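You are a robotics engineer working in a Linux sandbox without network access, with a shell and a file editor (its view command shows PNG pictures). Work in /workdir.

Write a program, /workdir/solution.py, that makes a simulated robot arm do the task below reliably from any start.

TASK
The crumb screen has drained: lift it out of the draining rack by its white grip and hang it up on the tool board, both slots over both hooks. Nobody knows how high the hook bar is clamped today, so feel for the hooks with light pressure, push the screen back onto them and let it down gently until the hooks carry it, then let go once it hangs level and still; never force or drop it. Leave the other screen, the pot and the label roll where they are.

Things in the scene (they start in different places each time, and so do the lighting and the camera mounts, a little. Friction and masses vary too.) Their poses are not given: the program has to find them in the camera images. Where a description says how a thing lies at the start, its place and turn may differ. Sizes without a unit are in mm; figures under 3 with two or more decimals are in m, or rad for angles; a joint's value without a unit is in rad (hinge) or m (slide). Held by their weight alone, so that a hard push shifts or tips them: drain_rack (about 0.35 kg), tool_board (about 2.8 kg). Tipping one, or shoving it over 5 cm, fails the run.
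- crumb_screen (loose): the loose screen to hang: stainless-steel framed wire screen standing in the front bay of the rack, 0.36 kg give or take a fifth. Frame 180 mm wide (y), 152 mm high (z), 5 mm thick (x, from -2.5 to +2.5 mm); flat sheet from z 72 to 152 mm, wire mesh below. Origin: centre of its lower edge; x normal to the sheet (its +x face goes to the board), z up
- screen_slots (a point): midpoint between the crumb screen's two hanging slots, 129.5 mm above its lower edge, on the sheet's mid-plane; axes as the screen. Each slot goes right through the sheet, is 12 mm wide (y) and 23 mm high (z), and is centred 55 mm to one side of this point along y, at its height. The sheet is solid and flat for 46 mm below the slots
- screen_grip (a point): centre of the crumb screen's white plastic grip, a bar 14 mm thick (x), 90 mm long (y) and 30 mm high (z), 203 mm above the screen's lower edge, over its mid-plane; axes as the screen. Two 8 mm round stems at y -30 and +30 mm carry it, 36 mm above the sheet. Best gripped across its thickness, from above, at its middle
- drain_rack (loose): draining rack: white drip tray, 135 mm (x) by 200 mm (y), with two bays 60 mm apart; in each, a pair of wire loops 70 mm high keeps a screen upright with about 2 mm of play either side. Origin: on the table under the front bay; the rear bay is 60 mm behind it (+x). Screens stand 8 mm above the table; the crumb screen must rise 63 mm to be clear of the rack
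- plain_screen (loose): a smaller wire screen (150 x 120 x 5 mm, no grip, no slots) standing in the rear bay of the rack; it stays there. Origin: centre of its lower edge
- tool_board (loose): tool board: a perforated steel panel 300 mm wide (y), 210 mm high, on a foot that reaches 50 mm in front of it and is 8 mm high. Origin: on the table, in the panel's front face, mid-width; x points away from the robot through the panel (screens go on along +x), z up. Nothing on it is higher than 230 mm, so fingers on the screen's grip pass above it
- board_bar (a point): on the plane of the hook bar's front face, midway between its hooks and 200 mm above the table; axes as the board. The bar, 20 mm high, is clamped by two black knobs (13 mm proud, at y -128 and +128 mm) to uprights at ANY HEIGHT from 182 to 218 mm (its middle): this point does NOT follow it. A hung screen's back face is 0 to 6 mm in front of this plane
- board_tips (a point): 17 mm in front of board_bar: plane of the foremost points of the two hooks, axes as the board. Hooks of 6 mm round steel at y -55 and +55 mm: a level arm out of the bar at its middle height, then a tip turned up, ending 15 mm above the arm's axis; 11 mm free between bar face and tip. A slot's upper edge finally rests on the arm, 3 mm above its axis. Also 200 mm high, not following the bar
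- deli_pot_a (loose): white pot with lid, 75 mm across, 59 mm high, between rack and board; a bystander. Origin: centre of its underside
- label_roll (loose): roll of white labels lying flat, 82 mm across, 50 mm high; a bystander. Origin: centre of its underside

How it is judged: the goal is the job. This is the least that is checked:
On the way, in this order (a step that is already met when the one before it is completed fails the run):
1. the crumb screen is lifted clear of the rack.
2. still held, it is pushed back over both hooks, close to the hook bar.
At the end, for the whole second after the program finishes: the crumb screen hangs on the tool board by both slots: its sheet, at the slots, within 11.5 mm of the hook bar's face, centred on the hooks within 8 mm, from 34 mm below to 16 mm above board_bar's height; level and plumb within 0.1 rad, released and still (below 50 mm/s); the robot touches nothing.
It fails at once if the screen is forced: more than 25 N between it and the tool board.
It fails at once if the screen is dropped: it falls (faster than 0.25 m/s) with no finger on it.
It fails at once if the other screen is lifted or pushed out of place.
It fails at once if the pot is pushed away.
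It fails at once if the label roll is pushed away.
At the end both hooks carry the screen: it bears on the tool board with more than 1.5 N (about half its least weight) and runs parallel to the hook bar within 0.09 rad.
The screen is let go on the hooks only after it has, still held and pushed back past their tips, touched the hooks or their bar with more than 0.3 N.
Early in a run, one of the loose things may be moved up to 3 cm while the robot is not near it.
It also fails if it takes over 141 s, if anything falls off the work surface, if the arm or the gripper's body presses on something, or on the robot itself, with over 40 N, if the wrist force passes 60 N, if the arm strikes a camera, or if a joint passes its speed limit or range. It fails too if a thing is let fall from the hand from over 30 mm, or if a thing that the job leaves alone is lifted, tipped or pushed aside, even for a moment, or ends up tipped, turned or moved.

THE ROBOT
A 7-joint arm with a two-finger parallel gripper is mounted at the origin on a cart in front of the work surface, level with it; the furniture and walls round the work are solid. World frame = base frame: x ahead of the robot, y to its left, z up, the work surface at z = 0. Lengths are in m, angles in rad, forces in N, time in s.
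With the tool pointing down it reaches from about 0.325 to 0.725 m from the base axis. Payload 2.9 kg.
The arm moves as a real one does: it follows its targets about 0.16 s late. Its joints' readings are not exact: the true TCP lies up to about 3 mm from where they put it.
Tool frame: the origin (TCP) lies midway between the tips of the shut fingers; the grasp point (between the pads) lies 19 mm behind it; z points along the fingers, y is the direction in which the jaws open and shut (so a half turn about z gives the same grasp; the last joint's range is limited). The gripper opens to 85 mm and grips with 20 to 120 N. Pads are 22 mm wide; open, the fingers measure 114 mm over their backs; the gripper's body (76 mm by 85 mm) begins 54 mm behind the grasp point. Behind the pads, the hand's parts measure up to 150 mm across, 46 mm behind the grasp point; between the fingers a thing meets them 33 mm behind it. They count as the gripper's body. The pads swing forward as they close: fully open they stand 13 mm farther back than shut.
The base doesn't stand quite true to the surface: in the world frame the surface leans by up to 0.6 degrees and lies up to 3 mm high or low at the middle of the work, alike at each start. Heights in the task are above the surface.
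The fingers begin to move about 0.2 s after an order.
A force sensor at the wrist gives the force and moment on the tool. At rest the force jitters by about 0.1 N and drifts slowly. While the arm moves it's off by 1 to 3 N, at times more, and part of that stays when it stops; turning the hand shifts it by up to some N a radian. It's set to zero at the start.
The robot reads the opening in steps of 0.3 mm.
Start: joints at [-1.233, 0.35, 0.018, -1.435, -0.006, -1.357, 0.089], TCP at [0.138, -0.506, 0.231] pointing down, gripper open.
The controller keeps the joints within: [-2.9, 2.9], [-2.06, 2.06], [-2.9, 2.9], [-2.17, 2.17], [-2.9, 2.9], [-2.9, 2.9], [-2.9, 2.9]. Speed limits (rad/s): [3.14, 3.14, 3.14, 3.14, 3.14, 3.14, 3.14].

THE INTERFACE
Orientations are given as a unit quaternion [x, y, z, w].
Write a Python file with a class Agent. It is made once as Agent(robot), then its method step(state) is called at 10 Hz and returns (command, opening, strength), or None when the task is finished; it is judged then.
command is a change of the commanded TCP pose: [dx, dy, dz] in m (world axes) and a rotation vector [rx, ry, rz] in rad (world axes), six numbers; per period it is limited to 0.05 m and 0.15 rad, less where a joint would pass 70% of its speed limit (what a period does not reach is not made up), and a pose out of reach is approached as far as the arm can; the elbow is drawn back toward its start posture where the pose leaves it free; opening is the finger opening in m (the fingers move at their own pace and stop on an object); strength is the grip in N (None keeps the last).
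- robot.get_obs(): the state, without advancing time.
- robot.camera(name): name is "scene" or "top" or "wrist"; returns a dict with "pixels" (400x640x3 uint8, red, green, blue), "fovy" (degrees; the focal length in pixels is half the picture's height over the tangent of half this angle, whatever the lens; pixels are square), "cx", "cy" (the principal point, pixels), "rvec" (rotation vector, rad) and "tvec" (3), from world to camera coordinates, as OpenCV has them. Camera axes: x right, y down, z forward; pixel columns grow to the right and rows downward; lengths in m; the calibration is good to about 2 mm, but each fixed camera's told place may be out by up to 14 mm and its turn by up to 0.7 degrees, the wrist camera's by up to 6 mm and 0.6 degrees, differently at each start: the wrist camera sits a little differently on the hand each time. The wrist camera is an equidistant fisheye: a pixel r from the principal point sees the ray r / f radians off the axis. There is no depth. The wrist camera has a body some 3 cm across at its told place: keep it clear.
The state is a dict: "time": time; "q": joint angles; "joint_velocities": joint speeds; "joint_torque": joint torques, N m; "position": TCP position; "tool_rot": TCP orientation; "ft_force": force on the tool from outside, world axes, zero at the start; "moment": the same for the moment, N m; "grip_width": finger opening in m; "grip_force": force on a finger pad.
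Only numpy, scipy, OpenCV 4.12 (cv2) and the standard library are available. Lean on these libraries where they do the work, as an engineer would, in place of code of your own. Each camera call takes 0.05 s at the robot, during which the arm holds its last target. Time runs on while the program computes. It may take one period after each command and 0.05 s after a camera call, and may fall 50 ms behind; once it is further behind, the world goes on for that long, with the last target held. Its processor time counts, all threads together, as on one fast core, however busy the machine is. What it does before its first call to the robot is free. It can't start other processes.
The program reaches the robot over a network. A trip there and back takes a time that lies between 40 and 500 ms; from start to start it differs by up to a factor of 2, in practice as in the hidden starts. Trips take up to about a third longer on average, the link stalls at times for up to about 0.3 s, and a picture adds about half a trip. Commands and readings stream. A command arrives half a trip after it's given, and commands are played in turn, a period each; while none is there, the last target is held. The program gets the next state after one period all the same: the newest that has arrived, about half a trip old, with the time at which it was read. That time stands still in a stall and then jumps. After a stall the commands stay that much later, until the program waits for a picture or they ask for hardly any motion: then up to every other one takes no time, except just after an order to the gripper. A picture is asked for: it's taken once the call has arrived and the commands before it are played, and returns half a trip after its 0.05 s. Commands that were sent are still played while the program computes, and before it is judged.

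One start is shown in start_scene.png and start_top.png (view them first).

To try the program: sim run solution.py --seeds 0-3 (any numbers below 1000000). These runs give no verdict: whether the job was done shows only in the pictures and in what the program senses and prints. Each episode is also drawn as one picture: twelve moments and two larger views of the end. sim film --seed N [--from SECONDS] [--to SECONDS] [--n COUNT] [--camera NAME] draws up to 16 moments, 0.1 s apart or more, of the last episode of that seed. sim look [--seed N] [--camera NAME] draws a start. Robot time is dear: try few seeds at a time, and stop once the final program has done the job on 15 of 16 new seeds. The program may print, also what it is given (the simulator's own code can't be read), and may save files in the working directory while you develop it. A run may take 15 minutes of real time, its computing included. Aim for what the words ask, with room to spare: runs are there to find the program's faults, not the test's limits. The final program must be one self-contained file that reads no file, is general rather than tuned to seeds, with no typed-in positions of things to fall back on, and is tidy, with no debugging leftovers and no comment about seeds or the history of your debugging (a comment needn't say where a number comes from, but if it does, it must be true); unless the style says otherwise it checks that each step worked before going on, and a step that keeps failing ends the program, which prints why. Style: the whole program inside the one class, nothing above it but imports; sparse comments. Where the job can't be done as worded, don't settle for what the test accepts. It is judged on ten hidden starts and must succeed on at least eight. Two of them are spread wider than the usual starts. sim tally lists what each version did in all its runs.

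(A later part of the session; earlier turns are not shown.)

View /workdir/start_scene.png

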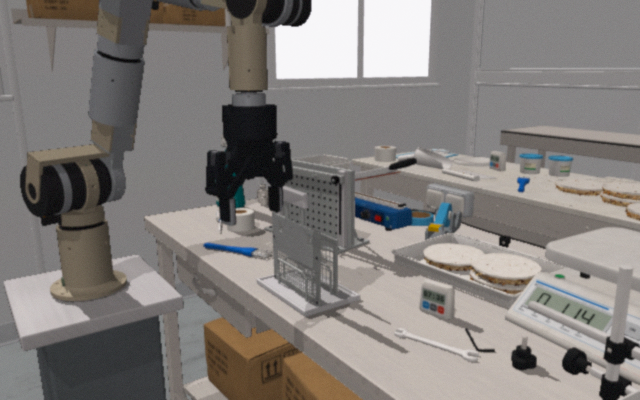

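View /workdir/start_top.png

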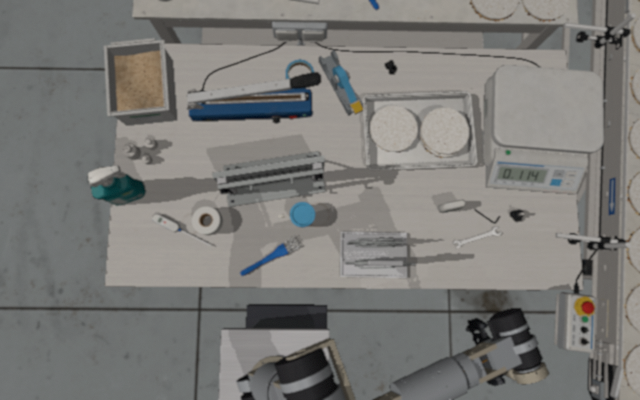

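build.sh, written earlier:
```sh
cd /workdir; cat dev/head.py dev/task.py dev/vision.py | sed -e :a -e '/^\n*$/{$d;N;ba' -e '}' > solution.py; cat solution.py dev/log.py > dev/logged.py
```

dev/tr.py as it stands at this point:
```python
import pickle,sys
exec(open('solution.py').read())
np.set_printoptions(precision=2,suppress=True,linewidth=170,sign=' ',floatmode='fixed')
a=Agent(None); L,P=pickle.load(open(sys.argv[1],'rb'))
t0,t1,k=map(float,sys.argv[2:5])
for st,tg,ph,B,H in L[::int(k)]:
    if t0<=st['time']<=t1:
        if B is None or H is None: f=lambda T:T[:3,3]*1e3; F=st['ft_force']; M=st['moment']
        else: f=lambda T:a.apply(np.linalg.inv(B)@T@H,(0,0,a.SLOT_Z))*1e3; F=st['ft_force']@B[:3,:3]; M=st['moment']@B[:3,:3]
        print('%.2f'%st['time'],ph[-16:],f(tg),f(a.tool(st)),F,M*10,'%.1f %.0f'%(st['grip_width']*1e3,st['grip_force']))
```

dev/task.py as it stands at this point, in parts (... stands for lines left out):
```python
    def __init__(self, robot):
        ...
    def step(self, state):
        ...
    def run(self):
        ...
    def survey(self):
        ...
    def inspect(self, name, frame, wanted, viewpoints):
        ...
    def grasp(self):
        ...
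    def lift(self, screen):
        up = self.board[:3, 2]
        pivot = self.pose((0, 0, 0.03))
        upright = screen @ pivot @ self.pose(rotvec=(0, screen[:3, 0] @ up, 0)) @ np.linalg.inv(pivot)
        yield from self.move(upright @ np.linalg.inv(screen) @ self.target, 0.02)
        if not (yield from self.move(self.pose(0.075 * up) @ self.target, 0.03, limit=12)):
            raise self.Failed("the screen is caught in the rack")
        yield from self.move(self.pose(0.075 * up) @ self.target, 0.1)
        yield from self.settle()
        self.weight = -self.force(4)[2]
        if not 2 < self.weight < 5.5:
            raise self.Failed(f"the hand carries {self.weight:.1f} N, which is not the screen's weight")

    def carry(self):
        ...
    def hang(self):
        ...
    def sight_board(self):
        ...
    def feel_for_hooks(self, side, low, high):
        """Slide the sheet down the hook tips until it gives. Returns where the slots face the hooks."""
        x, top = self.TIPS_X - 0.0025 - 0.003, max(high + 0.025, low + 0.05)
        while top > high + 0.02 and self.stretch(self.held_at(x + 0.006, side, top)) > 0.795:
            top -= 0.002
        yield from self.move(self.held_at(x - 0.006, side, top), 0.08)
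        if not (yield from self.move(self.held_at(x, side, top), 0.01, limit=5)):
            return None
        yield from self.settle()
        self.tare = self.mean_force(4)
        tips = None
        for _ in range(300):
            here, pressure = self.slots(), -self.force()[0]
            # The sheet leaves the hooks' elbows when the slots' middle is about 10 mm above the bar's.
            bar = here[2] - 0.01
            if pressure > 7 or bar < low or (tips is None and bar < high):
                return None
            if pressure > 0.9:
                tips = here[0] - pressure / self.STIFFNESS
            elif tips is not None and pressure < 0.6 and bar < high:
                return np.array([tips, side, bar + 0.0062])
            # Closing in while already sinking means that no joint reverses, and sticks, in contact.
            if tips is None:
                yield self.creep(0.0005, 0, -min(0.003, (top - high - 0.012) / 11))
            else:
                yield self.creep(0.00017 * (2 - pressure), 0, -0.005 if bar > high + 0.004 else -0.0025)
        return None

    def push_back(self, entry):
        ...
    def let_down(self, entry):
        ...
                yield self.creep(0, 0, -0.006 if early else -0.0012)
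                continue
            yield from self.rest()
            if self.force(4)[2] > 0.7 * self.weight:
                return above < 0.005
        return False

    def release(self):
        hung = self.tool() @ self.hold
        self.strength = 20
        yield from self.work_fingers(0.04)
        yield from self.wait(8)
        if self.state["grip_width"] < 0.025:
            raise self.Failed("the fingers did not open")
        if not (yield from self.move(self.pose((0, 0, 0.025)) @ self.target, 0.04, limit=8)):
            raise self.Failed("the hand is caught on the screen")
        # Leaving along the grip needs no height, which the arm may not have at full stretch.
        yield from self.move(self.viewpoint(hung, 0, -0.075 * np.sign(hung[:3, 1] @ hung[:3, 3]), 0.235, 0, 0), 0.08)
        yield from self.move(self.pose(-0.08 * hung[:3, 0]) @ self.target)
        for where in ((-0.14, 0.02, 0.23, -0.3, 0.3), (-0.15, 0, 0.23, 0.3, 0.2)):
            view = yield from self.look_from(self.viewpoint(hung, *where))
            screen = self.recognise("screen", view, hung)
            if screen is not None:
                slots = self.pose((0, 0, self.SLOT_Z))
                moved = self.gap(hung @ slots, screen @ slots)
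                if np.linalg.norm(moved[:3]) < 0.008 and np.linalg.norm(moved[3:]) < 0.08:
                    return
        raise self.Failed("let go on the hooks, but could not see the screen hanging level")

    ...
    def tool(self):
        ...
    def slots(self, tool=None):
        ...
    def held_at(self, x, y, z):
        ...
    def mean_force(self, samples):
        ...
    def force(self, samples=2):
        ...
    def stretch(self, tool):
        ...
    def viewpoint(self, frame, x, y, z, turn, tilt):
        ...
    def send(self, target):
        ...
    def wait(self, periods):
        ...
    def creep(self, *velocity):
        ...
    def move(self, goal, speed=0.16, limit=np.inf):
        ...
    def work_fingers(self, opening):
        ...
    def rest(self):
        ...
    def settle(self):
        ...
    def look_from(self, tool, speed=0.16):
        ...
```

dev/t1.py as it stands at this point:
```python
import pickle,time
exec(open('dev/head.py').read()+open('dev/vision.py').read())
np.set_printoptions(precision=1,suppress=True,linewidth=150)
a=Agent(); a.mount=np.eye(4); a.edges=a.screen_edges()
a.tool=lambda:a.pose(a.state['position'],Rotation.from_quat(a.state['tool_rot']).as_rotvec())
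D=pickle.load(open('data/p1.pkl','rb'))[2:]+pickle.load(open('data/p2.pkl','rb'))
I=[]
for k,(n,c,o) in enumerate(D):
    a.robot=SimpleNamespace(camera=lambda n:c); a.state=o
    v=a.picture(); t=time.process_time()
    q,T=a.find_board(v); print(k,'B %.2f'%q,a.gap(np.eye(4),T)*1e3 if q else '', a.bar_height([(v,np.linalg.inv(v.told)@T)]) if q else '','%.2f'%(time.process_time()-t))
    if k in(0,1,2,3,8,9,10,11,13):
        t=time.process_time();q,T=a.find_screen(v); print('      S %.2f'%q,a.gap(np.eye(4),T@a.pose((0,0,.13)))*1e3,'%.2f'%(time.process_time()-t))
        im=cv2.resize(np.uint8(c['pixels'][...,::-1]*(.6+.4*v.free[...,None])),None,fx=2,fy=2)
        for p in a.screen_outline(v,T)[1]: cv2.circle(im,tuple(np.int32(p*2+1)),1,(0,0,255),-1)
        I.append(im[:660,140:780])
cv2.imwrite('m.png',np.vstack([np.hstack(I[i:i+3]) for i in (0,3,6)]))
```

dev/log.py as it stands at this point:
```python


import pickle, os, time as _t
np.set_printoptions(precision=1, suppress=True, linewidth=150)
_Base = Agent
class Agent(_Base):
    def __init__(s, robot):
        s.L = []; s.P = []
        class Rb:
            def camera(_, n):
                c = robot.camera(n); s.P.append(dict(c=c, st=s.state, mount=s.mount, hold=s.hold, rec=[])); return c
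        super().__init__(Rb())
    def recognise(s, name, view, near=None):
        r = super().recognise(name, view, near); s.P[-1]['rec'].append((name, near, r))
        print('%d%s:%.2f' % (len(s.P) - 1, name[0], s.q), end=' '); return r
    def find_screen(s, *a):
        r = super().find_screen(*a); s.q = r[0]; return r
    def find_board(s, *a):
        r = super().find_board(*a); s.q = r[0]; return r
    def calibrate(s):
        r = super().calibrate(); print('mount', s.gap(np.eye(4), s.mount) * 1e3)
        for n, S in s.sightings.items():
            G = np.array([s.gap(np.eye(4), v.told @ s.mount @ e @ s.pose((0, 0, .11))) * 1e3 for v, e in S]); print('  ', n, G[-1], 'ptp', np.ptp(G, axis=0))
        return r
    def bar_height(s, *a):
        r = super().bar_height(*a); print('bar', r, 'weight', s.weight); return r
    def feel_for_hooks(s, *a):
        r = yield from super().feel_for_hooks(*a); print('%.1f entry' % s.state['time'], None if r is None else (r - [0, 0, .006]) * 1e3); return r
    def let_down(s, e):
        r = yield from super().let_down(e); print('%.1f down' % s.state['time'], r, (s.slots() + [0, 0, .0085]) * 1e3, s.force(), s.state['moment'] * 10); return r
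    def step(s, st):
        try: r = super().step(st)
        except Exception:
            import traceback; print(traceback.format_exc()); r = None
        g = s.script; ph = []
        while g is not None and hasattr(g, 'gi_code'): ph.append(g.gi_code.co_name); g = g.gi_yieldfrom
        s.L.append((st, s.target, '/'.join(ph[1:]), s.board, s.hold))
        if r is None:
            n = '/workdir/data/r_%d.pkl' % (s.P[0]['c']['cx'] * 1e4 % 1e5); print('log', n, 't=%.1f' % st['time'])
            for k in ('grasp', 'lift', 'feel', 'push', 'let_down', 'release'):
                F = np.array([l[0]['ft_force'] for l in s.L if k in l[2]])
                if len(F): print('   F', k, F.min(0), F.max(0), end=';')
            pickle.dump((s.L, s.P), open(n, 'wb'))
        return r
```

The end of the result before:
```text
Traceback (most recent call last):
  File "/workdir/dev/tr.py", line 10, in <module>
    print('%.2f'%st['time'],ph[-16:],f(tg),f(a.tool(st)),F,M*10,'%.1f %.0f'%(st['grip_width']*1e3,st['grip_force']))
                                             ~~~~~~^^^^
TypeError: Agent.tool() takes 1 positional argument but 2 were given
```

```bash
cd /workdir; sed -i 's/f(a.tool(st))/f(a.tool())/; s/^    if t0<=/    a.state=st\n    if t0<=/' dev/tr.py; python3 dev/tr.py data/s23.pkl 37 43 3 | cut -c1-130;  python3 dev/tr.py data/s23.pkl 57 86 3 | cut -c1-130; python3 - <<'E'
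import pickle,itertools
L,P=pickle.load(open('/workdir/data/s23.pkl','rb'))
print([(k,round(next(g)[0]['time'],1)) for k,g in itertools.groupby(L,lambda l:'/'.join(l[2].split('/')[:2]))])
E
```

```text
37.02 grasp/move [ 411.44 -312.74  191.97] [ 411.55 -312.66  217.91] [ 0.12 -0.14 -0.08] [-0.10 -0.04 -0.11] 49.9 0
37.32 rasp/settle/rest [ 411.45 -312.73  189.96] [ 411.54 -312.61  204.13] [ 0.24  0.19 -0.10] [-0.08  0.12  0.03] 49.9 0
37.62 rasp/settle/rest [ 411.45 -312.73  189.96] [ 411.55 -312.51  193.68] [-0.09  0.11 -0.14] [ 0.14  0.14  0.05] 49.9 0
37.92 rasp/settle/rest [ 411.45 -312.73  189.96] [ 411.55 -312.53  190.19] [ 0.04 -0.13 -0.09] [ 0.08  0.11 -0.03] 49.9 0
38.23 asp/work_fingers [ 411.49 -312.64  189.96] [ 411.52 -312.54  189.92] [ 0.08 -0.09 -0.06] [-0.05  0.18 -0.00] 49.9 0
38.52 asp/work_fingers [ 411.49 -312.64  189.96] [ 411.40 -312.44  189.75] [ 0.06 -0.12 -0.04] [-0.18  0.09 -0.04] 49.9 0
38.83 asp/work_fingers [ 411.49 -312.64  189.96] [ 411.30 -312.37  189.66] [-0.05 -0.17 -0.07] [-0.05 -0.10 -0.00] 49.9 0
39.12 asp/work_fingers [ 411.49 -312.64  189.96] [ 411.21 -312.32  189.56] [ 0.08 -0.12  0.04] [-0.04  0.05 -0.01] 39.8 0
39.42 asp/work_fingers [ 411.49 -312.64  189.96] [ 411.12 -312.27  189.48] [ 0.04 -0.06  0.04] [-0.08 -0.01  0.02] 29.7 0
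39.73 grasp/wait [ 411.49 -312.64  189.96] [ 411.09 -312.21  189.39] [-0.06  0.00  0.18] [-0.14  0.09  0.02] 19.6 0
40.02 grasp/wait [ 411.49 -312.64  189.96] [ 410.69 -312.05  189.45] [-0.05 -0.23  1.32] [-0.53  0.32 -0.24] 13.4 41
40.31 grasp/wait [ 411.49 -312.64  189.96] [ 410.84 -312.04  189.49] [-0.03 -0.12 -1.40] [-0.69  0.81 -0.14] 13.4 41
40.63 grasp/wait [ 411.49 -312.64  189.96] [ 411.32 -312.25  189.48] [ 0.21 -0.08 -2.87] [-0.09 -0.01 -0.03] 13.4 40
40.92 lift/move [-147.44 -493.22  144.98] [-148.44 -493.29  144.75] [ 0.02 -0.06 -2.70] [-0.11 -0.10 -0.07] 13.4 40
41.21 lift/move [-147.44 -493.22  147.37] [-148.33 -493.09  144.79] [ 0.13 -0.10 -2.79] [-0.19  0.15 -0.03] 13.4 40
41.52 lift/move [-147.44 -493.22  153.83] [-147.00 -492.98  144.75] [-0.59 -0.31 -2.66] [-1.23  2.29 -0.04] 13.4 40
41.83 lift/move [-147.44 -493.22  163.24] [-146.81 -492.48  145.91] [ 0.09  0.35 -2.69] [ 0.42 -0.50  0.10] 13.4 40
42.11 lift/move [-147.44 -493.22  174.49] [-147.52 -492.79  148.83] [ 0.05  0.20 -2.94] [-0.19 -0.11  0.08] 13.4 40
42.42 lift/move [-147.44 -493.22  186.49] [-147.19 -492.34  157.78] [ 0.24  0.19 -2.58] [ 0.08 -0.14  0.03] 13.4 40
42.73 lift/move [-147.44 -493.22  198.11] [-147.34 -492.99  169.47] [-0.16 -0.20 -3.31] [-0.05  0.13 -0.18] 13.4 40
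57.02 s/feel_for_hooks [-50.24   0.16 253.43] [-49.98   0.39 254.01] [-0.15 -0.29 -2.75] [-0.01  0.06 -0.13] 13.4 40
57.30 s/feel_for_hooks [-50.09   0.16 252.61] [-49.96   0.42 254.01] [-0.07 -0.18 -2.72] [-0.08 -0.09 -0.20] 13.4 40
57.62 s/feel_for_hooks [-49.94   0.16 251.80] [-49.92   0.39 253.98] [-0.17 -0.15 -2.71] [-0.13 -0.03 -0.12] 13.4 40
57.88 s/feel_for_hooks [-49.79   0.16 250.98] [-49.86   0.35 254.00] [-0.10 -0.22 -2.85] [-0.08  0.01 -0.06] 13.4 40
58.21 s/feel_for_hooks [-49.64   0.16 250.16] [-48.82   0.76 253.84] [-0.08 -0.44 -2.45] [-0.15 -0.10 -0.03] 13.4 40
58.50 s/feel_for_hooks [-49.49   0.16 249.34] [-49.33   0.44 251.65] [-0.21 -0.04 -2.60] [-0.08 -0.01  0.06] 13.4 40
58.80 s/feel_for_hooks [-49.34   0.16 248.52] [-49.34   0.42 250.67] [-0.12 -0.21 -2.80] [-0.15 -0.04 -0.07] 13.4 40
59.12 s/feel_for_hooks [-49.19   0.16 247.70] [-49.21   0.38 249.79] [-0.08 -0.31 -2.64] [ 0.02  0.04 -0.14] 13.4 40
59.40 s/feel_for_hooks [-49.04   0.16 246.89] [-49.09   0.44 249.00] [-0.14 -0.24 -2.72] [-0.09  0.02 -0.18] 13.4 40
59.72 s/feel_for_hooks [-48.89   0.16 246.07] [-48.93   0.46 248.15] [-0.23 -0.26 -2.76] [ 0.06 -0.08 -0.15] 13.4 40
60.01 s/feel_for_hooks [-48.74   0.16 245.25] [-48.81   0.53 247.34] [-0.02 -0.31 -2.73] [-0.15  0.11 -0.10] 13.4 40
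60.31 s/feel_for_hooks [-48.59   0.16 244.43] [-48.64   0.53 246.52] [ 0.04 -0.20 -2.67] [-0.03  0.10 -0.04] 13.4 40
60.61 s/feel_for_hooks [-48.44   0.16 243.61] [-48.55   0.60 245.67] [-0.18 -0.26 -2.61] [-0.21  0.02  0.07] 13.4 40
60.91 s/feel_for_hooks [-48.29   0.16 242.80] [-48.39   0.69 244.88] [-0.02 -0.17 -2.69] [-0.05 -0.05 -0.17] 13.4 40
61.21 s/feel_for_hooks [-48.14   0.16 241.98] [-48.26   0.73 244.07] [-0.16 -0.34 -2.62] [-0.05 -0.08 -0.09] 13.4 40
61.51 s/feel_for_hooks [-47.99   0.16 241.16] [-48.12   0.80 243.22] [ 0.11 -0.31 -2.82] [-0.01  0.05 -0.13] 13.4 40
61.78 s/feel_for_hooks [-47.84   0.16 240.34] [-47.96   0.67 242.52] [ 0.26 -0.37 -2.85] [-0.10  0.01 -0.02] 13.4 40
62.11 s/feel_for_hooks [-47.69   0.16 239.52] [-47.71   0.44 241.62] [ 0.11 -0.25 -2.91] [-0.18  0.02 -0.21] 13.4 40
62.42 s/feel_for_hooks [-47.54   0.16 238.70] [-47.45   0.26 240.78] [ 0.08 -0.23 -3.10] [ 0.11  0.07 -0.04] 13.4 40
62.72 s/feel_for_hooks [-47.39   0.16 237.89] [-47.22   0.03 240.01] [ 0.02 -0.28 -2.92] [ 0.07  0.08 -0.02] 13.4 40
63.01 s/feel_for_hooks [-47.24   0.16 237.07] [-47.10   0.08 239.22] [-0.05 -0.19 -3.01] [-0.20  0.27 -0.13] 13.4 40
63.31 s/feel_for_hooks [-47.09   0.16 236.25] [-47.03   0.19 238.38] [-0.25 -0.38 -2.90] [-0.11  0.68 -0.00] 13.4 40
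63.59 s/feel_for_hooks [-46.94   0.16 235.43] [-46.97  -0.06 237.61] [-0.71 -0.34 -3.12] [-0.11  2.10 -0.04] 13.4 40
63.90 s/feel_for_hooks [-46.86   0.16 234.16] [-46.88   0.06 236.74] [-1.53 -0.49 -2.65] [-0.15  3.36 -0.24] 13.4 40
64.21 s/feel_for_hooks [-46.84   0.16 232.66] [-46.82   0.32 235.84] [-1.62 -0.63 -2.54] [-0.44  4.44  0.36] 13.4 40
64.50 s/feel_for_hooks [-46.83   0.16 231.16] [-46.77   0.59 234.76] [-2.08  0.00 -2.51] [-0.15  5.50  0.47] 13.4 40
64.82 s/feel_for_hooks [-46.83   0.16 229.66] [-46.71   0.30 233.16] [-2.43  0.01 -2.34] [ 0.26  6.85  0.98] 13.4 40
65.10 s/feel_for_hooks [-46.87   0.16 228.16] [-46.66   0.16 231.74] [-3.11 -0.24 -2.23] [ 0.51  8.45  1.02] 13.4 40
65.42 s/feel_for_hooks [-46.94   0.16 226.66] [-46.59   0.14 230.17] [-3.28 -0.10 -2.29] [ 0.05  9.24  1.17] 13.4 40
65.71 s/feel_for_hooks [-47.00   0.16 225.16] [-46.53   0.03 228.69] [-3.60 -0.05 -2.29] [  0.42  10.23   1.08] 13.4 40
65.99 s/feel_for_hooks [-47.09   0.16 223.66] [-46.55   0.10 227.29] [-3.70 -0.29 -2.15] [-0.28 10.12  1.13] 13.4 41
66.30 s/feel_for_hooks [-47.17   0.16 222.16] [-46.53   0.25 225.78] [-3.72 -0.29 -2.01] [-0.16  9.87  1.09] 13.4 41
66.62 s/feel_for_hooks [-47.23   0.16 221.41] [-46.62   0.38 224.08] [-3.05  0.15 -2.28] [ 0.04  8.80  1.12] 13.4 40
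66.91 s/feel_for_hooks [-47.28   0.16 220.66] [-46.63   0.38 222.60] [-2.79 -0.20 -2.55] [ 0.13  7.71  0.96] 13.4 40
67.21 s/feel_for_hooks [-47.31   0.16 219.91] [-46.69   0.38 221.65] [-2.12 -0.18 -2.81] [-0.33  6.22  1.06] 13.4 40
67.50 s/feel_for_hooks [-47.31   0.16 219.16] [-46.75   0.36 220.88] [-2.06 -0.22 -2.57] [ 0.23  5.42  0.94] 13.4 40
67.81 s/feel_for_hooks [-47.29   0.16 218.41] [-46.77   0.30 220.13] [-1.45 -0.17 -2.89] [ 0.02  4.27  0.67] 13.4 40
68.11 s/feel_for_hooks [-47.26   0.16 217.66] [-46.79   0.31 219.40] [-1.37 -0.13 -2.87] [-0.13  3.72  0.56] 13.4 40
68.42 s/feel_for_hooks [-47.22   0.16 216.91] [-46.84   0.38 218.67] [-1.06 -0.19 -3.00] [ 0.04  2.54  0.53] 13.4 40
68.69 g/push_back/move [-47.17   0.15 216.29] [-46.79   0.33 218.06] [-0.52 -0.23 -3.22] [ 0.02  1.97  0.20] 13.4 40
69.00 g/push_back/move [-47.09   0.06 215.10] [-46.71   0.29 217.43] [-0.33 -0.08 -3.25] [-0.12  0.78  0.23] 13.4 40
69.31 g/push_back/move [-47.04  -0.00 214.26] [-46.68   0.32 216.91] [-0.03 -0.22 -3.02] [-0.09  0.17 -0.01] 13.4 40
69.61 g/push_back/wait [-47.04  -0.00 214.26] [-46.84   0.56 216.08] [-0.02 -0.29 -3.09] [-0.11  0.17 -0.12] 13.4 40
69.91 g/push_back/wait [-47.04  -0.00 214.26] [-46.68   0.09 215.45] [ 0.04 -0.16 -3.26] [-0.22  0.15  0.02] 13.4 40
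70.22 hang/push_back [-46.59  -0.00 214.26] [-46.70   0.13 214.83] [-0.07 -0.12 -3.26] [-0.21  0.27  0.05] 13.4 40
70.51 hang/push_back [-46.14  -0.00 214.26] [-46.72   0.14 214.52] [ 0.01 -0.15 -3.17] [-0.04  0.23  0.03] 13.4 40
70.81 hang/push_back [-45.69  -0.00 214.26] [-46.73   0.17 213.98] [-0.20 -0.31 -3.17] [-0.07  0.24 -0.12] 13.4 40
71.11 hang/push_back [-45.24  -0.00 214.26] [-46.76   0.13 213.30] [-0.20 -0.33 -3.04] [-0.12  0.26 -0.30] 13.4 40
71.41 hang/push_back [-44.79  -0.00 214.26] [-45.76   0.63 213.84] [-0.19 -0.31 -3.11] [-0.05  0.19 -0.15] 13.4 40
71.71 hang/push_back [-44.34  -0.00 214.26] [-45.35   0.76 214.39] [ 0.11 -0.45 -3.12] [ 0.04 -0.04  0.03] 13.4 40
72.02 hang/push_back [-43.89  -0.00 214.26] [-44.87   0.80 214.47] [ 0.06 -0.31 -3.12] [ 0.16  0.16 -0.26] 13.4 40
72.31 hang/push_back [-43.44  -0.00 214.26] [-44.17   0.31 214.54] [-0.09 -0.30 -3.17] [ 0.02  0.12 -0.11] 13.4 40
72.61 hang/push_back [-41.94  -0.00 214.26] [-43.67   0.23 214.54] [-0.07 -0.43 -3.21] [ 0.11  0.11 -0.21] 13.4 40
72.89 hang/push_back [-40.44  -0.00 214.26] [-43.23   0.26 214.53] [-0.13 -0.61 -3.19] [-0.11  0.19 -0.15] 13.4 40
73.20 hang/push_back [-38.94  -0.00 214.26] [-41.95   0.26 214.55] [-0.09 -0.60 -3.24] [ 0.01  0.20 -0.32] 13.4 40
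73.49 hang/push_back [-37.44  -0.00 214.26] [-40.50   0.22 214.55] [-0.04 -0.35 -3.39] [-0.16  0.37 -0.19] 13.4 40
73.82 hang/push_back [-35.94  -0.00 214.26] [-38.90   0.23 214.56] [ 0.04 -0.30 -3.15] [-0.11  0.15  0.05] 13.4 40
74.11 hang/push_back [-34.44  -0.00 214.26] [-37.43   0.22 214.51] [ 0.11 -0.18 -3.24] [-0.12  0.14 -0.10] 13.4 40
74.41 hang/push_back [-32.94  -0.00 214.26] [-35.93   0.22 214.53] [-0.11 -0.34 -3.38] [-0.10  0.22 -0.20] 13.4 40
74.70 hang/push_back [-32.34  -0.00 214.25] [-34.48   0.24 214.60] [ 0.03 -0.40 -3.21] [-0.04  0.20 -0.11] 13.4 40
75.00 et_down/let_down [-32.34  -0.00 213.65] [-32.95   0.21 214.54] [-0.16 -0.21 -3.06] [-0.01  0.22 -0.12] 13.4 40
75.30 et_down/let_down [-32.34  -0.00 211.85] [-32.09   0.23 214.52] [-0.14 -0.34 -3.10] [-0.11  0.03 -0.06] 13.4 40
75.60 et_down/let_down [-32.34  -0.00 210.05] [-32.04   0.25 214.54] [-0.26 -0.33 -3.10] [ 0.05  0.03 -0.08] 13.4 40
75.92 et_down/let_down [-32.34  -0.00 208.25] [-30.91   0.87 214.42] [ 0.30  0.13 -2.77] [ 0.07  0.08  0.14] 13.4 40
76.21 et_down/let_down [-32.34  -0.00 206.45] [-31.74   0.63 211.31] [ 0.16 -0.43 -2.97] [-0.06  0.18 -0.07] 13.4 40
76.51 et_down/let_down [-32.34  -0.00 204.65] [-31.96   0.64 209.18] [-0.08 -0.21 -2.73] [-0.13  0.26 -0.17] 13.4 40
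76.82 et_down/let_down [-32.34  -0.00 202.85] [-31.69  -0.38 207.00] [ 0.09 -0.13 -2.85] [-0.13  0.19 -0.07] 13.4 40
77.11 et_down/let_down [-32.34  -0.00 202.01] [-31.53  -0.68 205.42] [-0.16 -0.11 -3.13] [-0.07  0.08 -0.06] 13.4 40
77.41 et_down/let_down [-32.34  -0.00 201.65] [-31.69  -0.48 203.68] [ 0.20 -0.08 -2.72] [ 0.00  0.02 -0.14] 13.4 40
77.70 et_down/let_down [-32.34  -0.00 201.29] [-32.00   0.14 202.28] [ 0.10  0.02 -3.10] [-0.06  0.18  0.02] 13.4 40
78.01 et_down/let_down [-32.34  -0.00 200.93] [-32.04   0.21 201.88] [-0.05 -0.29 -3.00] [-0.02  0.09 -0.11] 13.4 40
78.31 et_down/let_down [-32.34  -0.00 200.57] [-32.05   0.24 201.56] [ 0.04 -0.30 -3.09] [-0.01  0.01 -0.00] 13.4 40
78.61 et_down/let_down [-32.34  -0.00 200.21] [-32.04   0.25 201.26] [-0.06 -0.29 -2.98] [-0.04  0.06  0.03] 13.4 40
78.91 et_down/let_down [-32.34  -0.00 199.85] [-32.00   0.21 200.94] [-0.17 -0.25 -3.07] [-0.09  0.14 -0.08] 13.4 40
79.21 et_down/let_down [-32.34  -0.00 199.49] [-32.02   0.22 200.58] [-0.09 -0.20 -3.07] [-0.06  0.14  0.01] 13.4 40
79.49 et_down/let_down [-32.34  -0.00 199.13] [-32.04   0.26 200.29] [-0.14 -0.34 -3.31] [-0.32  0.17  0.01] 13.4 40
79.82 et_down/let_down [-32.34  -0.00 198.77] [-32.01   0.23 199.95] [-0.24 -0.33 -3.16] [-0.26  0.22  0.02] 13.4 40
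80.11 et_down/let_down [-32.34  -0.00 198.41] [-32.01   0.23 199.65] [-0.20 -0.36 -3.15] [ 0.14  0.31 -0.24] 13.4 40
80.41 et_down/let_down [-32.34  -0.00 198.05] [-32.00   0.23 199.30] [-0.04 -0.42 -3.19] [ 0.10  0.11 -0.10] 13.4 40
80.71 et_down/let_down [-32.34  -0.00 197.69] [-32.04   0.18 198.57] [-0.10 -0.19 -3.20] [-0.10  0.29 -0.06] 13.4 40
81.01 et_down/let_down [-32.34  -0.00 197.33] [-31.97   0.13 198.31] [-0.18 -0.29 -2.74] [ 0.15  0.28 -0.04] 13.4 40
81.31 et_down/let_down [-32.34  -0.00 196.97] [-31.93   0.13 198.19] [-0.41 -0.09 -1.18] [ 0.62  1.08  0.15] 13.4 41
81.60 wn/let_down/rest [-32.34  -0.00 196.97] [-31.89   0.10 198.09] [-0.78 -0.66  1.27] [-0.02  1.75 -0.05] 13.4 41
81.91 wn/let_down/rest [-32.34  -0.00 196.97] [-31.88   0.19 197.96] [-1.36 -0.92  4.61] [-0.78  2.70  0.10] 13.4 42
82.20 wn/let_down/rest [-32.34  -0.00 196.97] [-31.86   0.17 197.96] [-1.47 -0.98  5.18] [-0.73  3.17  0.04] 13.4 42
82.51 ase/work_fingers [-32.34  -0.00 196.97] [-31.85   0.18 197.94] [-1.59 -1.04  5.23] [-0.96  3.02  0.11] 13.4 42
82.80 ase/work_fingers [-32.34  -0.00 196.97] [-31.87   0.19 197.95] [-1.35 -1.02  5.25] [-0.95  3.09  0.00] 13.4 42
83.10 ase/work_fingers [-32.34  -0.00 196.97] [-31.75   0.43 196.94] [-0.10 -0.39 -1.01] [-0.13  0.33  0.10] 15.4 0
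83.42 ase/work_fingers [-32.34  -0.00 196.97] [-31.81   0.48 196.96] [ 0.05 -0.38 -0.65] [-0.11  0.36 -0.21] 21.7 0
83.70 release/wait [-32.34  -0.00 196.97] [-31.75   0.47 197.09] [-0.08 -0.28 -0.29] [-0.00  0.32 -0.11] 27.6 0
84.01 release/wait [-32.34  -0.00 196.97] [-31.77   0.46 197.01] [-0.09 -0.18 -0.62] [-0.04  0.21 -0.08] 33.9 0
84.31 release/wait [-32.34  -0.00 196.97] [-31.76   0.45 197.04] [ 0.18 -0.15 -0.37] [-0.07  0.19 -0.03] 40.1 0
84.62 release/move [-32.34   0.04 200.12] [-31.77   0.48 197.04] [ 0.11 -0.23 -0.34] [-0.00  0.17 -0.17] 40.1 0
84.91 release/move [-32.33   0.17 211.54] [-31.77   0.42 197.04] [ 0.24 -0.17 -0.34] [-0.13  0.20 -0.13] 40.1 0
85.21 release/move [-32.32   0.28 221.11] [-32.86  -0.11 197.05] [-0.07 -0.24 -0.75] [-0.25  0.37 -0.02] 40.1 0
85.51 release/move [-32.29  -4.52 223.70] [-32.88   0.99 207.75] [ 0.23 -0.29 -0.49] [-0.00  0.20  0.05] 40.1 0
85.80 release/move [-32.19 -24.64 230.97] [-32.54   1.48 217.95] [-0.35 -0.37 -0.35] [-0.04  0.15  0.01] 40.1 0
[('survey/move', 0.0), ('survey/look_from', 0.6), ('inspect/look_from', 9.7), ('grasp/move', 32.0), ('grasp/settle', 33.9), ('grasp/move', 35.4), ('grasp/settle', 37.3), ('grasp/work_fingers', 38.1), ('grasp/wait', 39.5), ('lift/move', 40.7), ('lift/settle', 44.8), ('carry/move', 45.8), ('hang/sight_board', 50.2), ('hang/feel_for_hooks', 52.7), ('hang/push_back', 68.7), ('hang/let_down', 75.0), ('release/work_fingers', 82.3), ('release/wait', 83.7), ('release/move', 84.5), ('release/look_from', 87.5), ('', 90.6)]
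```

```bash
cd /workdir; python3 - <<'E'
s=open('dev/task.py').read()
i=s.index("        tips = None\n"); j=s.index("    def release(self)")
s=s[:i]+'''        touch = None
        for _ in range(300):
            here, pressure = self.slots(), -self.force()[0]
            # The sheet leaves the hooks as the slots' lower edges pass the middle of the bar.
            edge = here[2] - 0.0115
            if pressure > 0.8:
                touch = here - (pressure / self.STIFFNESS, 0, 0)
            elif touch is not None and here[2] < touch[2] - 0.0025 and touch[2] - 0.0115 < high:
                return np.array([touch[0], side, touch[2] - 0.0057])
            if pressure > 8 or edge < (high if touch is None else low - 0.003):
                return None
            # Closing in while already sinking means that no joint reverses, and sticks, in contact.
            if touch is None:
                yield self.creep(0.0005, 0, -min(0.003, (top - high - 0.012) / 11))
            else:
                yield self.creep(0.00011 * (2.3 - pressure), 0, -0.004 if edge > high + 0.004 else -0.0025)
        return None

    def push_back(self, entry):
        yield from self.move(self.held_at(*entry), 0.005)
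        yield from self.wait(6)
        for _ in range(150):
            force = self.force()
            depth = self.slots()[0] - entry[0]
            if depth > 0.0135 or np.linalg.norm(force) > 3.5:
                break
            rubbing = force - np.clip(force, -0.8, 0.8)
            left = entry[0] + 0.0142 - self.slots(self.target)[0]
            speed = 0 if force[0] < -1.5 else 0.0015 if depth < 0.003 else 0.005
            yield self.creep(min(speed, max(left / self.PERIOD, 0.0002)), *(0.0005 * rubbing[1:]))
        return self.slots()[0] - entry[0] > 0.012

    def let_down(self, entry):
        """Lower the screen until the hooks have taken over its weight and it is still."""
        resting = entry[2] - 0.0145
        for _ in range(220):
            above, borne = self.slots()[2] - resting, self.force()[2]
            if above < -0.004:
                return False
            if borne > 0.6 * self.weight:
                yield from self.rest()
                if self.force(4)[2] > 0.7 * self.weight:
                    return above < 0.005
            elif self.slots(self.target)[2] > resting + 0.0022:
                yield self.creep(0, 0, -0.005 if borne < 1 else -0.001)
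            else:
                yield self.creep(0, 0, -0.0006 if borne < 0.6 else -0.0002)
        return False

'''+s[j:]
s=s.replace('''        yield from self.move(upright @ np.linalg.inv(screen) @ self.target, 0.02)
''','''        yield from self.move(self.pose(0.004 * up) @ upright @ np.linalg.inv(screen) @ self.target, 0.02)
''')
s=s.replace("((-0.14, 0.02, 0.23, -0.3, 0.3), (-0.15, 0, 0.23, 0.3, 0.2))","((-0.15, 0, 0.23, 0.3, 0.2), (-0.13, 0.04, 0.23, 0, 0.3))")
open('dev/task.py','w').write(s)
s=open('dev/head.py').read().replace("5000","8000"); open('dev/head.py','w').write(s)
s=open('dev/log.py').read().replace("(s.P[0]['c']['cx'] * 1e4 % 1e5)","(int(s.P[0]['c']['pixels'].sum()) % 100000)"); open('dev/log.py','w').write(s)
E
sh dev/build.sh; sim run dev/logged.py --seeds 11,20,22,25
```

```text
seed 11: ran (95.01 s, 2.35 s of it while the program computed)
  peaks (forces smoothed over 0.04 s; joint_speed as a share of its limit): {'wrist_N': 6.44, 'joint_speed': 0.45}
  printed:
    0b:0.18 0s:0.96 1b:1.00 2b:0.97 3b:0.80 4s:0.87 5s:0.94 6s:0.89 mount [-0.9 -3.  -3.9  1.1 -9.  -1.9]
       screen [ 490.6 -376.1  113.    11.5  -12.4  170.3] ptp [0.7 0.4 0.8 0.5 2.1 2. ]
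       board [ 640.6   65.4  106.2   15.1   -0.2 -197.4] ptp [0.  0.  0.4 1.1 0.3 0.5]
    bar 0.189 weight 3.902482785655547
    7b:0.82 71.5 entry [-46.4   0.  187.8]
    84.4 down True [-32.   -0.  188.5] [-0.9 -0.2  7.5] [-0.7  2.2 -0. ]
    8s:0.81 The screen hangs on both hooks.
    log /workdir/data/r_76223.pkl t=92.5
       F grasp [-1.  -0.7 -0.9] [0.4 1.1 1.7];   F lift [-1.6 -0.7 -4.3] [0.3 0.3 3.6];   F feel [-5.2 -0.5 -3.8] [ 0.4  0.9 -2.2];   F push [-0.6 -0.6 -3.6] [-0.1  0.  -2.9];   F let_down [-1.3 -0.6 -3.6] [0.1 0.2 4.2];   F release [-1.8 -1.3 -0.5] [0.2 1.2 6.8];
seed 20: ran (95.24 s, 2.47 s of it while the program computed)
  peaks (forces smoothed over 0.04 s; joint_speed as a share of its limit): {'wrist_N': 5.77, 'joint_speed': 0.4}
  printed:
    0b:0.00 0s:0.83 1b:0.98 2b:1.00 3b:0.97 4s:0.92 5s:0.87 6s:0.75 mount [-1.2  1.   0.6  5.   2.6  3.9]
       screen [ 361.1 -343.6  113.9   13.8  -13.9   68.5] ptp [0.4 1.1 1.1 3.1 2.9 1.8]
       board [643.7 129.4 107.5  14.7   0.9   0.1] ptp [0.6 0.1 0.6 0.4 1.1 0.4]
    bar 0.1985 weight 3.5180024794920604
    7b:0.80 72.6 entry [-46.7   0.  196.9]
    84.8 down True [-32.2  -0.1 197.8] [-0.8 -0.4  6.3] [0.2 2.2 0.2]
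    8s:0.86 The screen hangs on both hooks.
    log /workdir/data/r_43038.pkl t=92.8
       F grasp [-0.6 -0.5 -1. ] [3.1 1.9 3.7];   F lift [-0.6 -0.4 -4.4] [0.5 0.7 0.3];   F feel [-5.2 -0.4 -4.3] [ 0.5  0.4 -2.6];   F push [-0.2 -0.2 -4.1] [ 0.4  0.5 -3.5];   F let_down [-0.9 -0.5 -4.1] [0.3 0.5 2.4];   F release [-1.9 -1.5 -0.8] [0.5 2.1 3.7];
seed 22: ran (94.28 s, 2.5 s of it while the program computed)
  peaks (forces smoothed over 0.04 s; joint_speed as a share of its limit): {'wrist_N': 5.57, 'joint_speed': 0.36}
  printed:
    0b:0.10 0s:0.93 1b:1.00 2b:1.00 3b:0.97 4s:0.96 5s:0.95 6s:0.84 mount [-1.2 -0.8 -3.3 -3.2 -1.4  2.3]
       screen [ 480.9 -347.6  113.    10.8   -4.1 -185.2] ptp [0.5 0.9 1.  1.8 9.7 1.2]
       board [541.1 -10.6 107.3  11.5  -3.1  55.8] ptp [0.  0.1 0.5 0.5 1.2 0.3]
    bar 0.201 weight 3.347725997057873
    7b:0.97 71.7 entry [-46.9   0.  197.9]
    84.0 down True [-32.2   0.1 199. ] [-0.3  1.7  7. ] [ 2.7  0.6 -0.1]
    8s:0.77 The screen hangs on both hooks.
    log /workdir/data/r_94202.pkl t=91.5
       F grasp [-0.7 -0.6 -0.4] [1.6 0.7 4.4];   F lift [-0.7 -0.4 -3.8] [0.5 1.5 4.4];   F feel [-5.  -0.7 -3.8] [ 0.5  0.3 -1.7];   F push [-0.3 -0.4 -3.3] [ 0.3  0.3 -2.7];   F let_down [-0.9 -0.3 -3.4] [0.2 1.3 3.4];   F release [-1.1 -1.3 -0.2] [2.3 1.9 5.5];
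seed 25: ran (95.95 s, 2.38 s of it while the program computed)
  peaks (forces smoothed over 0.04 s; joint_speed as a share of its limit): {'wrist_N': 6.16, 'joint_speed': 0.36}
  printed:
    0b:0.00 0s:0.87 1b:1.00 2b:1.00 3b:1.00 4s:0.94 5s:0.92 6s:0.90 mount [ 2.5 -1.3 -1.8 -2.9  4.8  4.1]
       screen [ 460.8 -302.7  114.3   11.7   -5.7 -169.8] ptp [0.2 0.8 1.  1.6 4.1 1.2]
       board [ 542.9   21.   107.8   12.9   -1.5 -132.5] ptp [0.  0.2 0.7 0.2 1.4 0.8]
    bar 0.20950000000000002 weight 3.80165122878275
    7b:0.98 72.0 entry [-46.7   0.  207.8]
    84.9 down True [-32.2  -0.  208.4] [-0.9 -0.   7.5] [ 0.1  2.8 -0. ]
    8s:0.81 The screen hangs on both hooks.
    log /workdir/data/r_51531.pkl t=93.2
       F grasp [-0.9 -0.6 -1.5] [0.7 0.7 3. ];   F lift [-1.1 -0.7 -4.5] [0.4 0.7 5.3];   F feel [-5.2 -0.2 -4.4] [ 0.4  1.5 -2.3];   F push [-0.2 -0.1 -3.7] [ 0.7  0.5 -3. ];   F let_down [-1.1 -0.2 -3.6] [0.5 0.6 3.9];   F release [-1.7 -1.5 -0.7] [1.  2.  6.3];
seed 11 drawn, picture: /workdir/pics/film_10_11.png
seed 20 drawn, picture: /workdir/pics/film_10_20.png
seed 22 drawn, picture: /workdir/pics/film_10_22.png
seed 25 drawn, picture: /workdir/pics/film_10_25.png
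4 run
```

```bash
cd /workdir; python3 dev/tr.py data/r_51531.pkl 62 73 3 | cut -c1-125; python3 dev/tr.py data/r_51531.pkl 82.5 86.5 2 | cut -c1-125
cat > dev/end.py <<'E'
import pickle,sys
exec(open('solution.py').read())
np.set_printoptions(precision=1,suppress=True,linewidth=170)
a=Agent(None); I=[]
for f in sys.argv[1:]:
    L,P=pickle.load(open(f,'rb')); B=L[-1][3]; r=P[-1]['rec'][-1][2]
    I.append(P[-1]['c']['pixels'][:330,:440,::-1])
    if r is not None: print(f,'final slots in board frame',a.gap(np.eye(4),np.linalg.inv(B)@r@a.pose((0,0,a.SLOT_Z)))*1e3)
while len(I)%4: I.append(I[0]*0)
cv2.imwrite('m.png',np.vstack([np.hstack(I[i:i+4]) for i in range(0,len(I),4)]))
E
python3 dev/end.py data/r_{76223,43038,94202,51531}.pkl
```

View /workdir/m.png

```text
62.29 s/feel_for_hooks [-48.10   0.02 242.30] [-48.44  -0.07 244.32] [-0.13  0.11 -3.40] [ 0.03 -0.08  0.14] 13.4 40
62.59 s/feel_for_hooks [-47.95   0.02 241.48] [-48.26  -0.05 243.51] [-0.17  0.21 -3.32] [-0.06 -0.01 -0.03] 13.4 40
62.89 s/feel_for_hooks [-47.80   0.02 240.66] [-48.12  -0.04 242.69] [ 0.07  0.31 -3.34] [-0.02 -0.04  0.11] 13.4 40
63.18 s/feel_for_hooks [-47.65   0.02 239.84] [-47.96  -0.06 241.89] [-0.06  0.18 -3.20] [-0.05 -0.02  0.14] 13.4 40
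63.48 s/feel_for_hooks [-47.50   0.02 239.02] [-47.82   0.01 241.08] [-0.32  0.19 -3.20] [-0.17 -0.05 -0.03] 13.4 40
63.78 s/feel_for_hooks [-47.35   0.02 238.20] [-47.69   0.00 240.26] [ 0.04  0.10 -3.30] [-0.03 -0.04  0.02] 13.4 40
64.08 s/feel_for_hooks [-47.20   0.02 237.39] [-47.54   0.06 239.42] [-0.11  0.07 -3.48] [-0.09  0.17 -0.16] 13.4 40
64.39 s/feel_for_hooks [-47.05   0.02 236.57] [-47.39   0.06 238.59] [-0.13  0.30 -3.56] [ 0.00  0.05 -0.06] 13.4 40
64.66 s/feel_for_hooks [-46.90   0.02 235.75] [-47.27   0.08 237.86] [-0.22  0.16 -3.38] [ 0.03 -0.01 -0.05] 13.4 40
64.95 s/feel_for_hooks [-46.75   0.02 234.93] [-47.12   0.13 237.05] [-0.25 -0.15 -3.31] [-0.12  0.07 -0.09] 13.4 40
65.29 s/feel_for_hooks [-46.60   0.02 234.11] [-47.08   0.14 236.11] [-0.34  0.07 -3.36] [-0.12  0.45 -0.08] 13.4 40
65.56 s/feel_for_hooks [-46.45   0.02 233.30] [-47.03   0.11 235.39] [-0.50  0.01 -3.33] [-0.12  1.19  0.02] 13.4 40
65.89 s/feel_for_hooks [-46.34   0.02 232.35] [-46.94   0.28 234.44] [-1.21  0.28 -3.41] [-0.40  2.85 -0.09] 13.4 40
66.07 s/feel_for_hooks [-46.31   0.02 231.55] [-46.91   0.54 233.94] [-1.50  0.41 -3.38] [-0.32  3.81 -0.11] 13.4 40
66.48 s/feel_for_hooks [-46.30   0.02 230.35] [-46.75   0.01 232.80] [-2.66  0.47 -3.12] [ 0.23  6.90 -0.16] 13.4 40
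66.76 s/feel_for_hooks [-46.31   0.02 229.15] [-46.66  -0.14 232.17] [-3.39  0.47 -2.90] [ 0.76  8.94  0.01] 13.4 40
67.09 s/feel_for_hooks [-46.36   0.02 227.95] [-46.56  -0.19 230.85] [-4.07  0.06 -2.94] [-0.45 10.53 -0.06] 13.4 40
67.39 s/feel_for_hooks [-46.41   0.02 226.75] [-46.50  -0.16 229.65] [-4.57  0.14 -2.48] [-0.24 11.95  0.04] 13.4 40
67.69 s/feel_for_hooks [-46.49   0.02 225.85] [-46.44  -0.27 228.46] [-5.05  0.77 -2.51] [ 0.84 13.22 -0.05] 13.4 40
67.98 s/feel_for_hooks [-46.57   0.02 225.10] [-46.44  -0.52 227.30] [-5.14  0.15 -2.59] [ 0.32 13.22 -0.11] 13.4 40
68.29 s/feel_for_hooks [-46.65   0.02 224.35] [-46.41  -0.70 226.17] [-4.80  0.22 -2.52] [  0.30  13.26   0.02] 13.4 40
68.57 s/feel_for_hooks [-46.73   0.02 223.60] [-46.42  -0.75 225.45] [-4.84 -0.02 -2.63] [-0.67 13.02 -0.03] 13.4 40
68.88 s/feel_for_hooks [-46.80   0.02 222.85] [-46.46  -0.27 224.66] [-4.42 -0.49 -3.05] [-1.47 12.21 -0.02] 13.4 40
69.18 s/feel_for_hooks [-46.86   0.02 222.10] [-46.47   0.01 223.98] [-4.24  0.00 -2.87] [-0.83 11.32 -0.26] 13.4 40
69.49 s/feel_for_hooks [-46.92   0.02 221.35] [-46.53   0.09 223.19] [-3.91 -0.13 -2.81] [-0.15 10.53 -0.03] 13.4 40
69.78 s/feel_for_hooks [-46.95   0.02 220.60] [-46.56   0.01 222.48] [-3.42  0.08 -2.69] [ 0.15  9.47  0.07] 13.4 40
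70.09 s/feel_for_hooks [-46.98   0.02 219.85] [-46.60  -0.03 221.73] [-2.92 -0.21 -2.93] [-0.40  7.94 -0.02] 13.4 40
70.39 s/feel_for_hooks [-46.98   0.02 219.10] [-46.64   0.04 221.00] [-2.43 -0.28 -3.10] [-0.34  6.63 -0.07] 13.4 40
70.67 s/feel_for_hooks [-46.97   0.02 218.35] [-46.63   0.13 220.28] [-1.88  0.08 -3.29] [ 0.12  5.24 -0.13] 13.4 40
70.98 s/feel_for_hooks [-46.93   0.02 217.60] [-46.56  -0.01 219.50] [-1.05  0.33 -3.48] [-0.06  2.95 -0.13] 13.4 40
71.28 s/feel_for_hooks [-46.87   0.02 216.85] [-46.46  -0.02 218.83] [-0.08  0.40 -3.43] [-0.01  0.60 -0.08] 13.4 40
71.59 s/feel_for_hooks [-46.78   0.02 216.10] [-46.67  -0.10 218.03] [ 0.09  0.55 -3.31] [-0.20  0.01  0.00] 13.4 40
71.88 s/feel_for_hooks [-46.69   0.02 215.35] [-46.77  -0.10 217.25] [ 0.39 -0.02 -3.14] [-0.70 -0.08  0.06] 13.4 40
72.15 g/push_back/move [-46.69   0.01 214.57] [-46.83   0.10 216.50] [ 0.33  0.24 -3.28] [-0.23  0.26 -0.08] 13.4 40
72.49 g/push_back/move [-46.69   0.00 213.80] [-46.75   0.06 215.66] [ 0.31  0.29 -3.28] [-0.13  0.14  0.04] 13.4 40
72.79 g/push_back/wait [-46.69   0.00 213.80] [-46.69   0.16 215.01] [ 0.25  0.14 -3.37] [-0.09  0.18  0.17] 13.4 40
82.58 et_down/let_down [-32.37  -0.00 200.34] [-32.31   0.05 200.71] [ 0.25  0.16 -3.33] [ 0.12  0.09 -0.10] 13.4 40
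82.79 et_down/let_down [-32.37  -0.00 200.22] [-32.32  -0.01 200.57] [ 0.22  0.12 -3.45] [-0.05  0.21  0.09] 13.4 40
82.98 et_down/let_down [-32.37  -0.00 200.10] [-32.33   0.04 200.43] [ 0.29 -0.02 -3.31] [-0.12  0.09 -0.07] 13.4 40
83.19 et_down/let_down [-32.37  -0.00 199.98] [-32.32  -0.03 200.31] [ 0.10 -0.06 -3.20] [-0.12  0.09 -0.10] 13.4 40
83.38 et_down/let_down [-32.37  -0.00 199.86] [-32.31  -0.02 200.20] [ 0.12 -0.00 -3.25] [ 0.01  0.04  0.01] 13.4 40
83.58 et_down/let_down [-32.37  -0.00 199.74] [-32.31  -0.04 200.16] [ 0.01  0.00 -2.78] [ 0.06  0.31 -0.02] 13.4 40
83.78 et_down/let_down [-32.37  -0.00 199.70] [-32.28  -0.06 200.11] [ 0.01 -0.01 -2.11] [ 0.17  0.52  0.13] 13.4 40
83.99 et_down/let_down [-32.37  -0.00 199.66] [-32.27  -0.02 200.07] [-0.10  0.21 -1.25] [ 0.40  0.78 -0.13] 13.4 40
84.19 wn/let_down/rest [-32.37  -0.00 199.66] [-32.26  -0.05 200.02] [-0.34  0.22 -0.15] [ 0.39  1.31 -0.12] 13.4 40
84.38 wn/let_down/rest [-32.37  -0.00 199.66] [-32.25  -0.04 200.00] [-0.66  0.36  0.66] [ 0.54  1.67  0.02] 13.4 41
84.58 wn/let_down/rest [-32.37  -0.00 199.66] [-32.19  -0.08 199.91] [-0.91  0.56  3.08] [ 0.75  2.42 -0.07] 13.4 41
84.77 wn/let_down/rest [-32.37  -0.00 199.66] [-32.21  -0.07 199.87] [-1.12  0.34  3.94] [ 0.76  2.76 -0.21] 13.4 41
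84.98 ase/work_fingers [-32.37  -0.00 199.66] [-32.24  -0.02 199.84] [-1.24 -0.01  4.35] [-0.31  2.76 -0.07] 13.4 41
85.18 ase/work_fingers [-32.37  -0.00 199.66] [-31.99   0.01 199.81] [-0.80 -0.21  5.83] [-0.43  2.39 -0.02] 13.4 41
85.39 ase/work_fingers [-32.37  -0.00 199.66] [-32.00  -0.05 199.81] [-0.88 -0.01  6.23] [-0.49  2.66  0.03] 13.4 41
85.58 ase/work_fingers [-32.37  -0.00 199.66] [-31.97   0.01 199.83] [-0.84  0.03  6.25] [-0.35  2.55  0.00] 13.4 41
85.79 ase/work_fingers [-32.37  -0.00 199.66] [-32.14   0.11 198.92] [ 0.18  0.54 -0.14] [ 0.01  0.18  0.06] 15.4 0
85.99 ase/work_fingers [-32.37  -0.00 199.66] [-32.35  -0.02 198.52] [ 0.08  0.20 -0.06] [-0.06 -0.03 -0.03] 19.6 0
86.19 ase/work_fingers [-32.37  -0.00 199.66] [-32.33  -0.03 198.55] [ 0.11  0.21 -0.14] [-0.26  0.12 -0.04] 23.5 0
86.39 release/wait [-32.37  -0.00 199.66] [-32.34  -0.01 198.53] [ 0.16  0.32 -0.08] [-0.21  0.13 -0.11] 27.6 0
data/r_76223.pkl final slots in board frame [-32.7   0.3 179.1  -3.7   4.2  -4. ]
data/r_43038.pkl final slots in board frame [-32.8   0.5 188.6  -2.4   5.4  -2.8]
data/r_94202.pkl final slots in board frame [-32.    0.3 190.1  -3.7   4.    3.3]
data/r_51531.pkl final slots in board frame [-33.9   0.2 201.1  14.3   3.2  13.6]
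```

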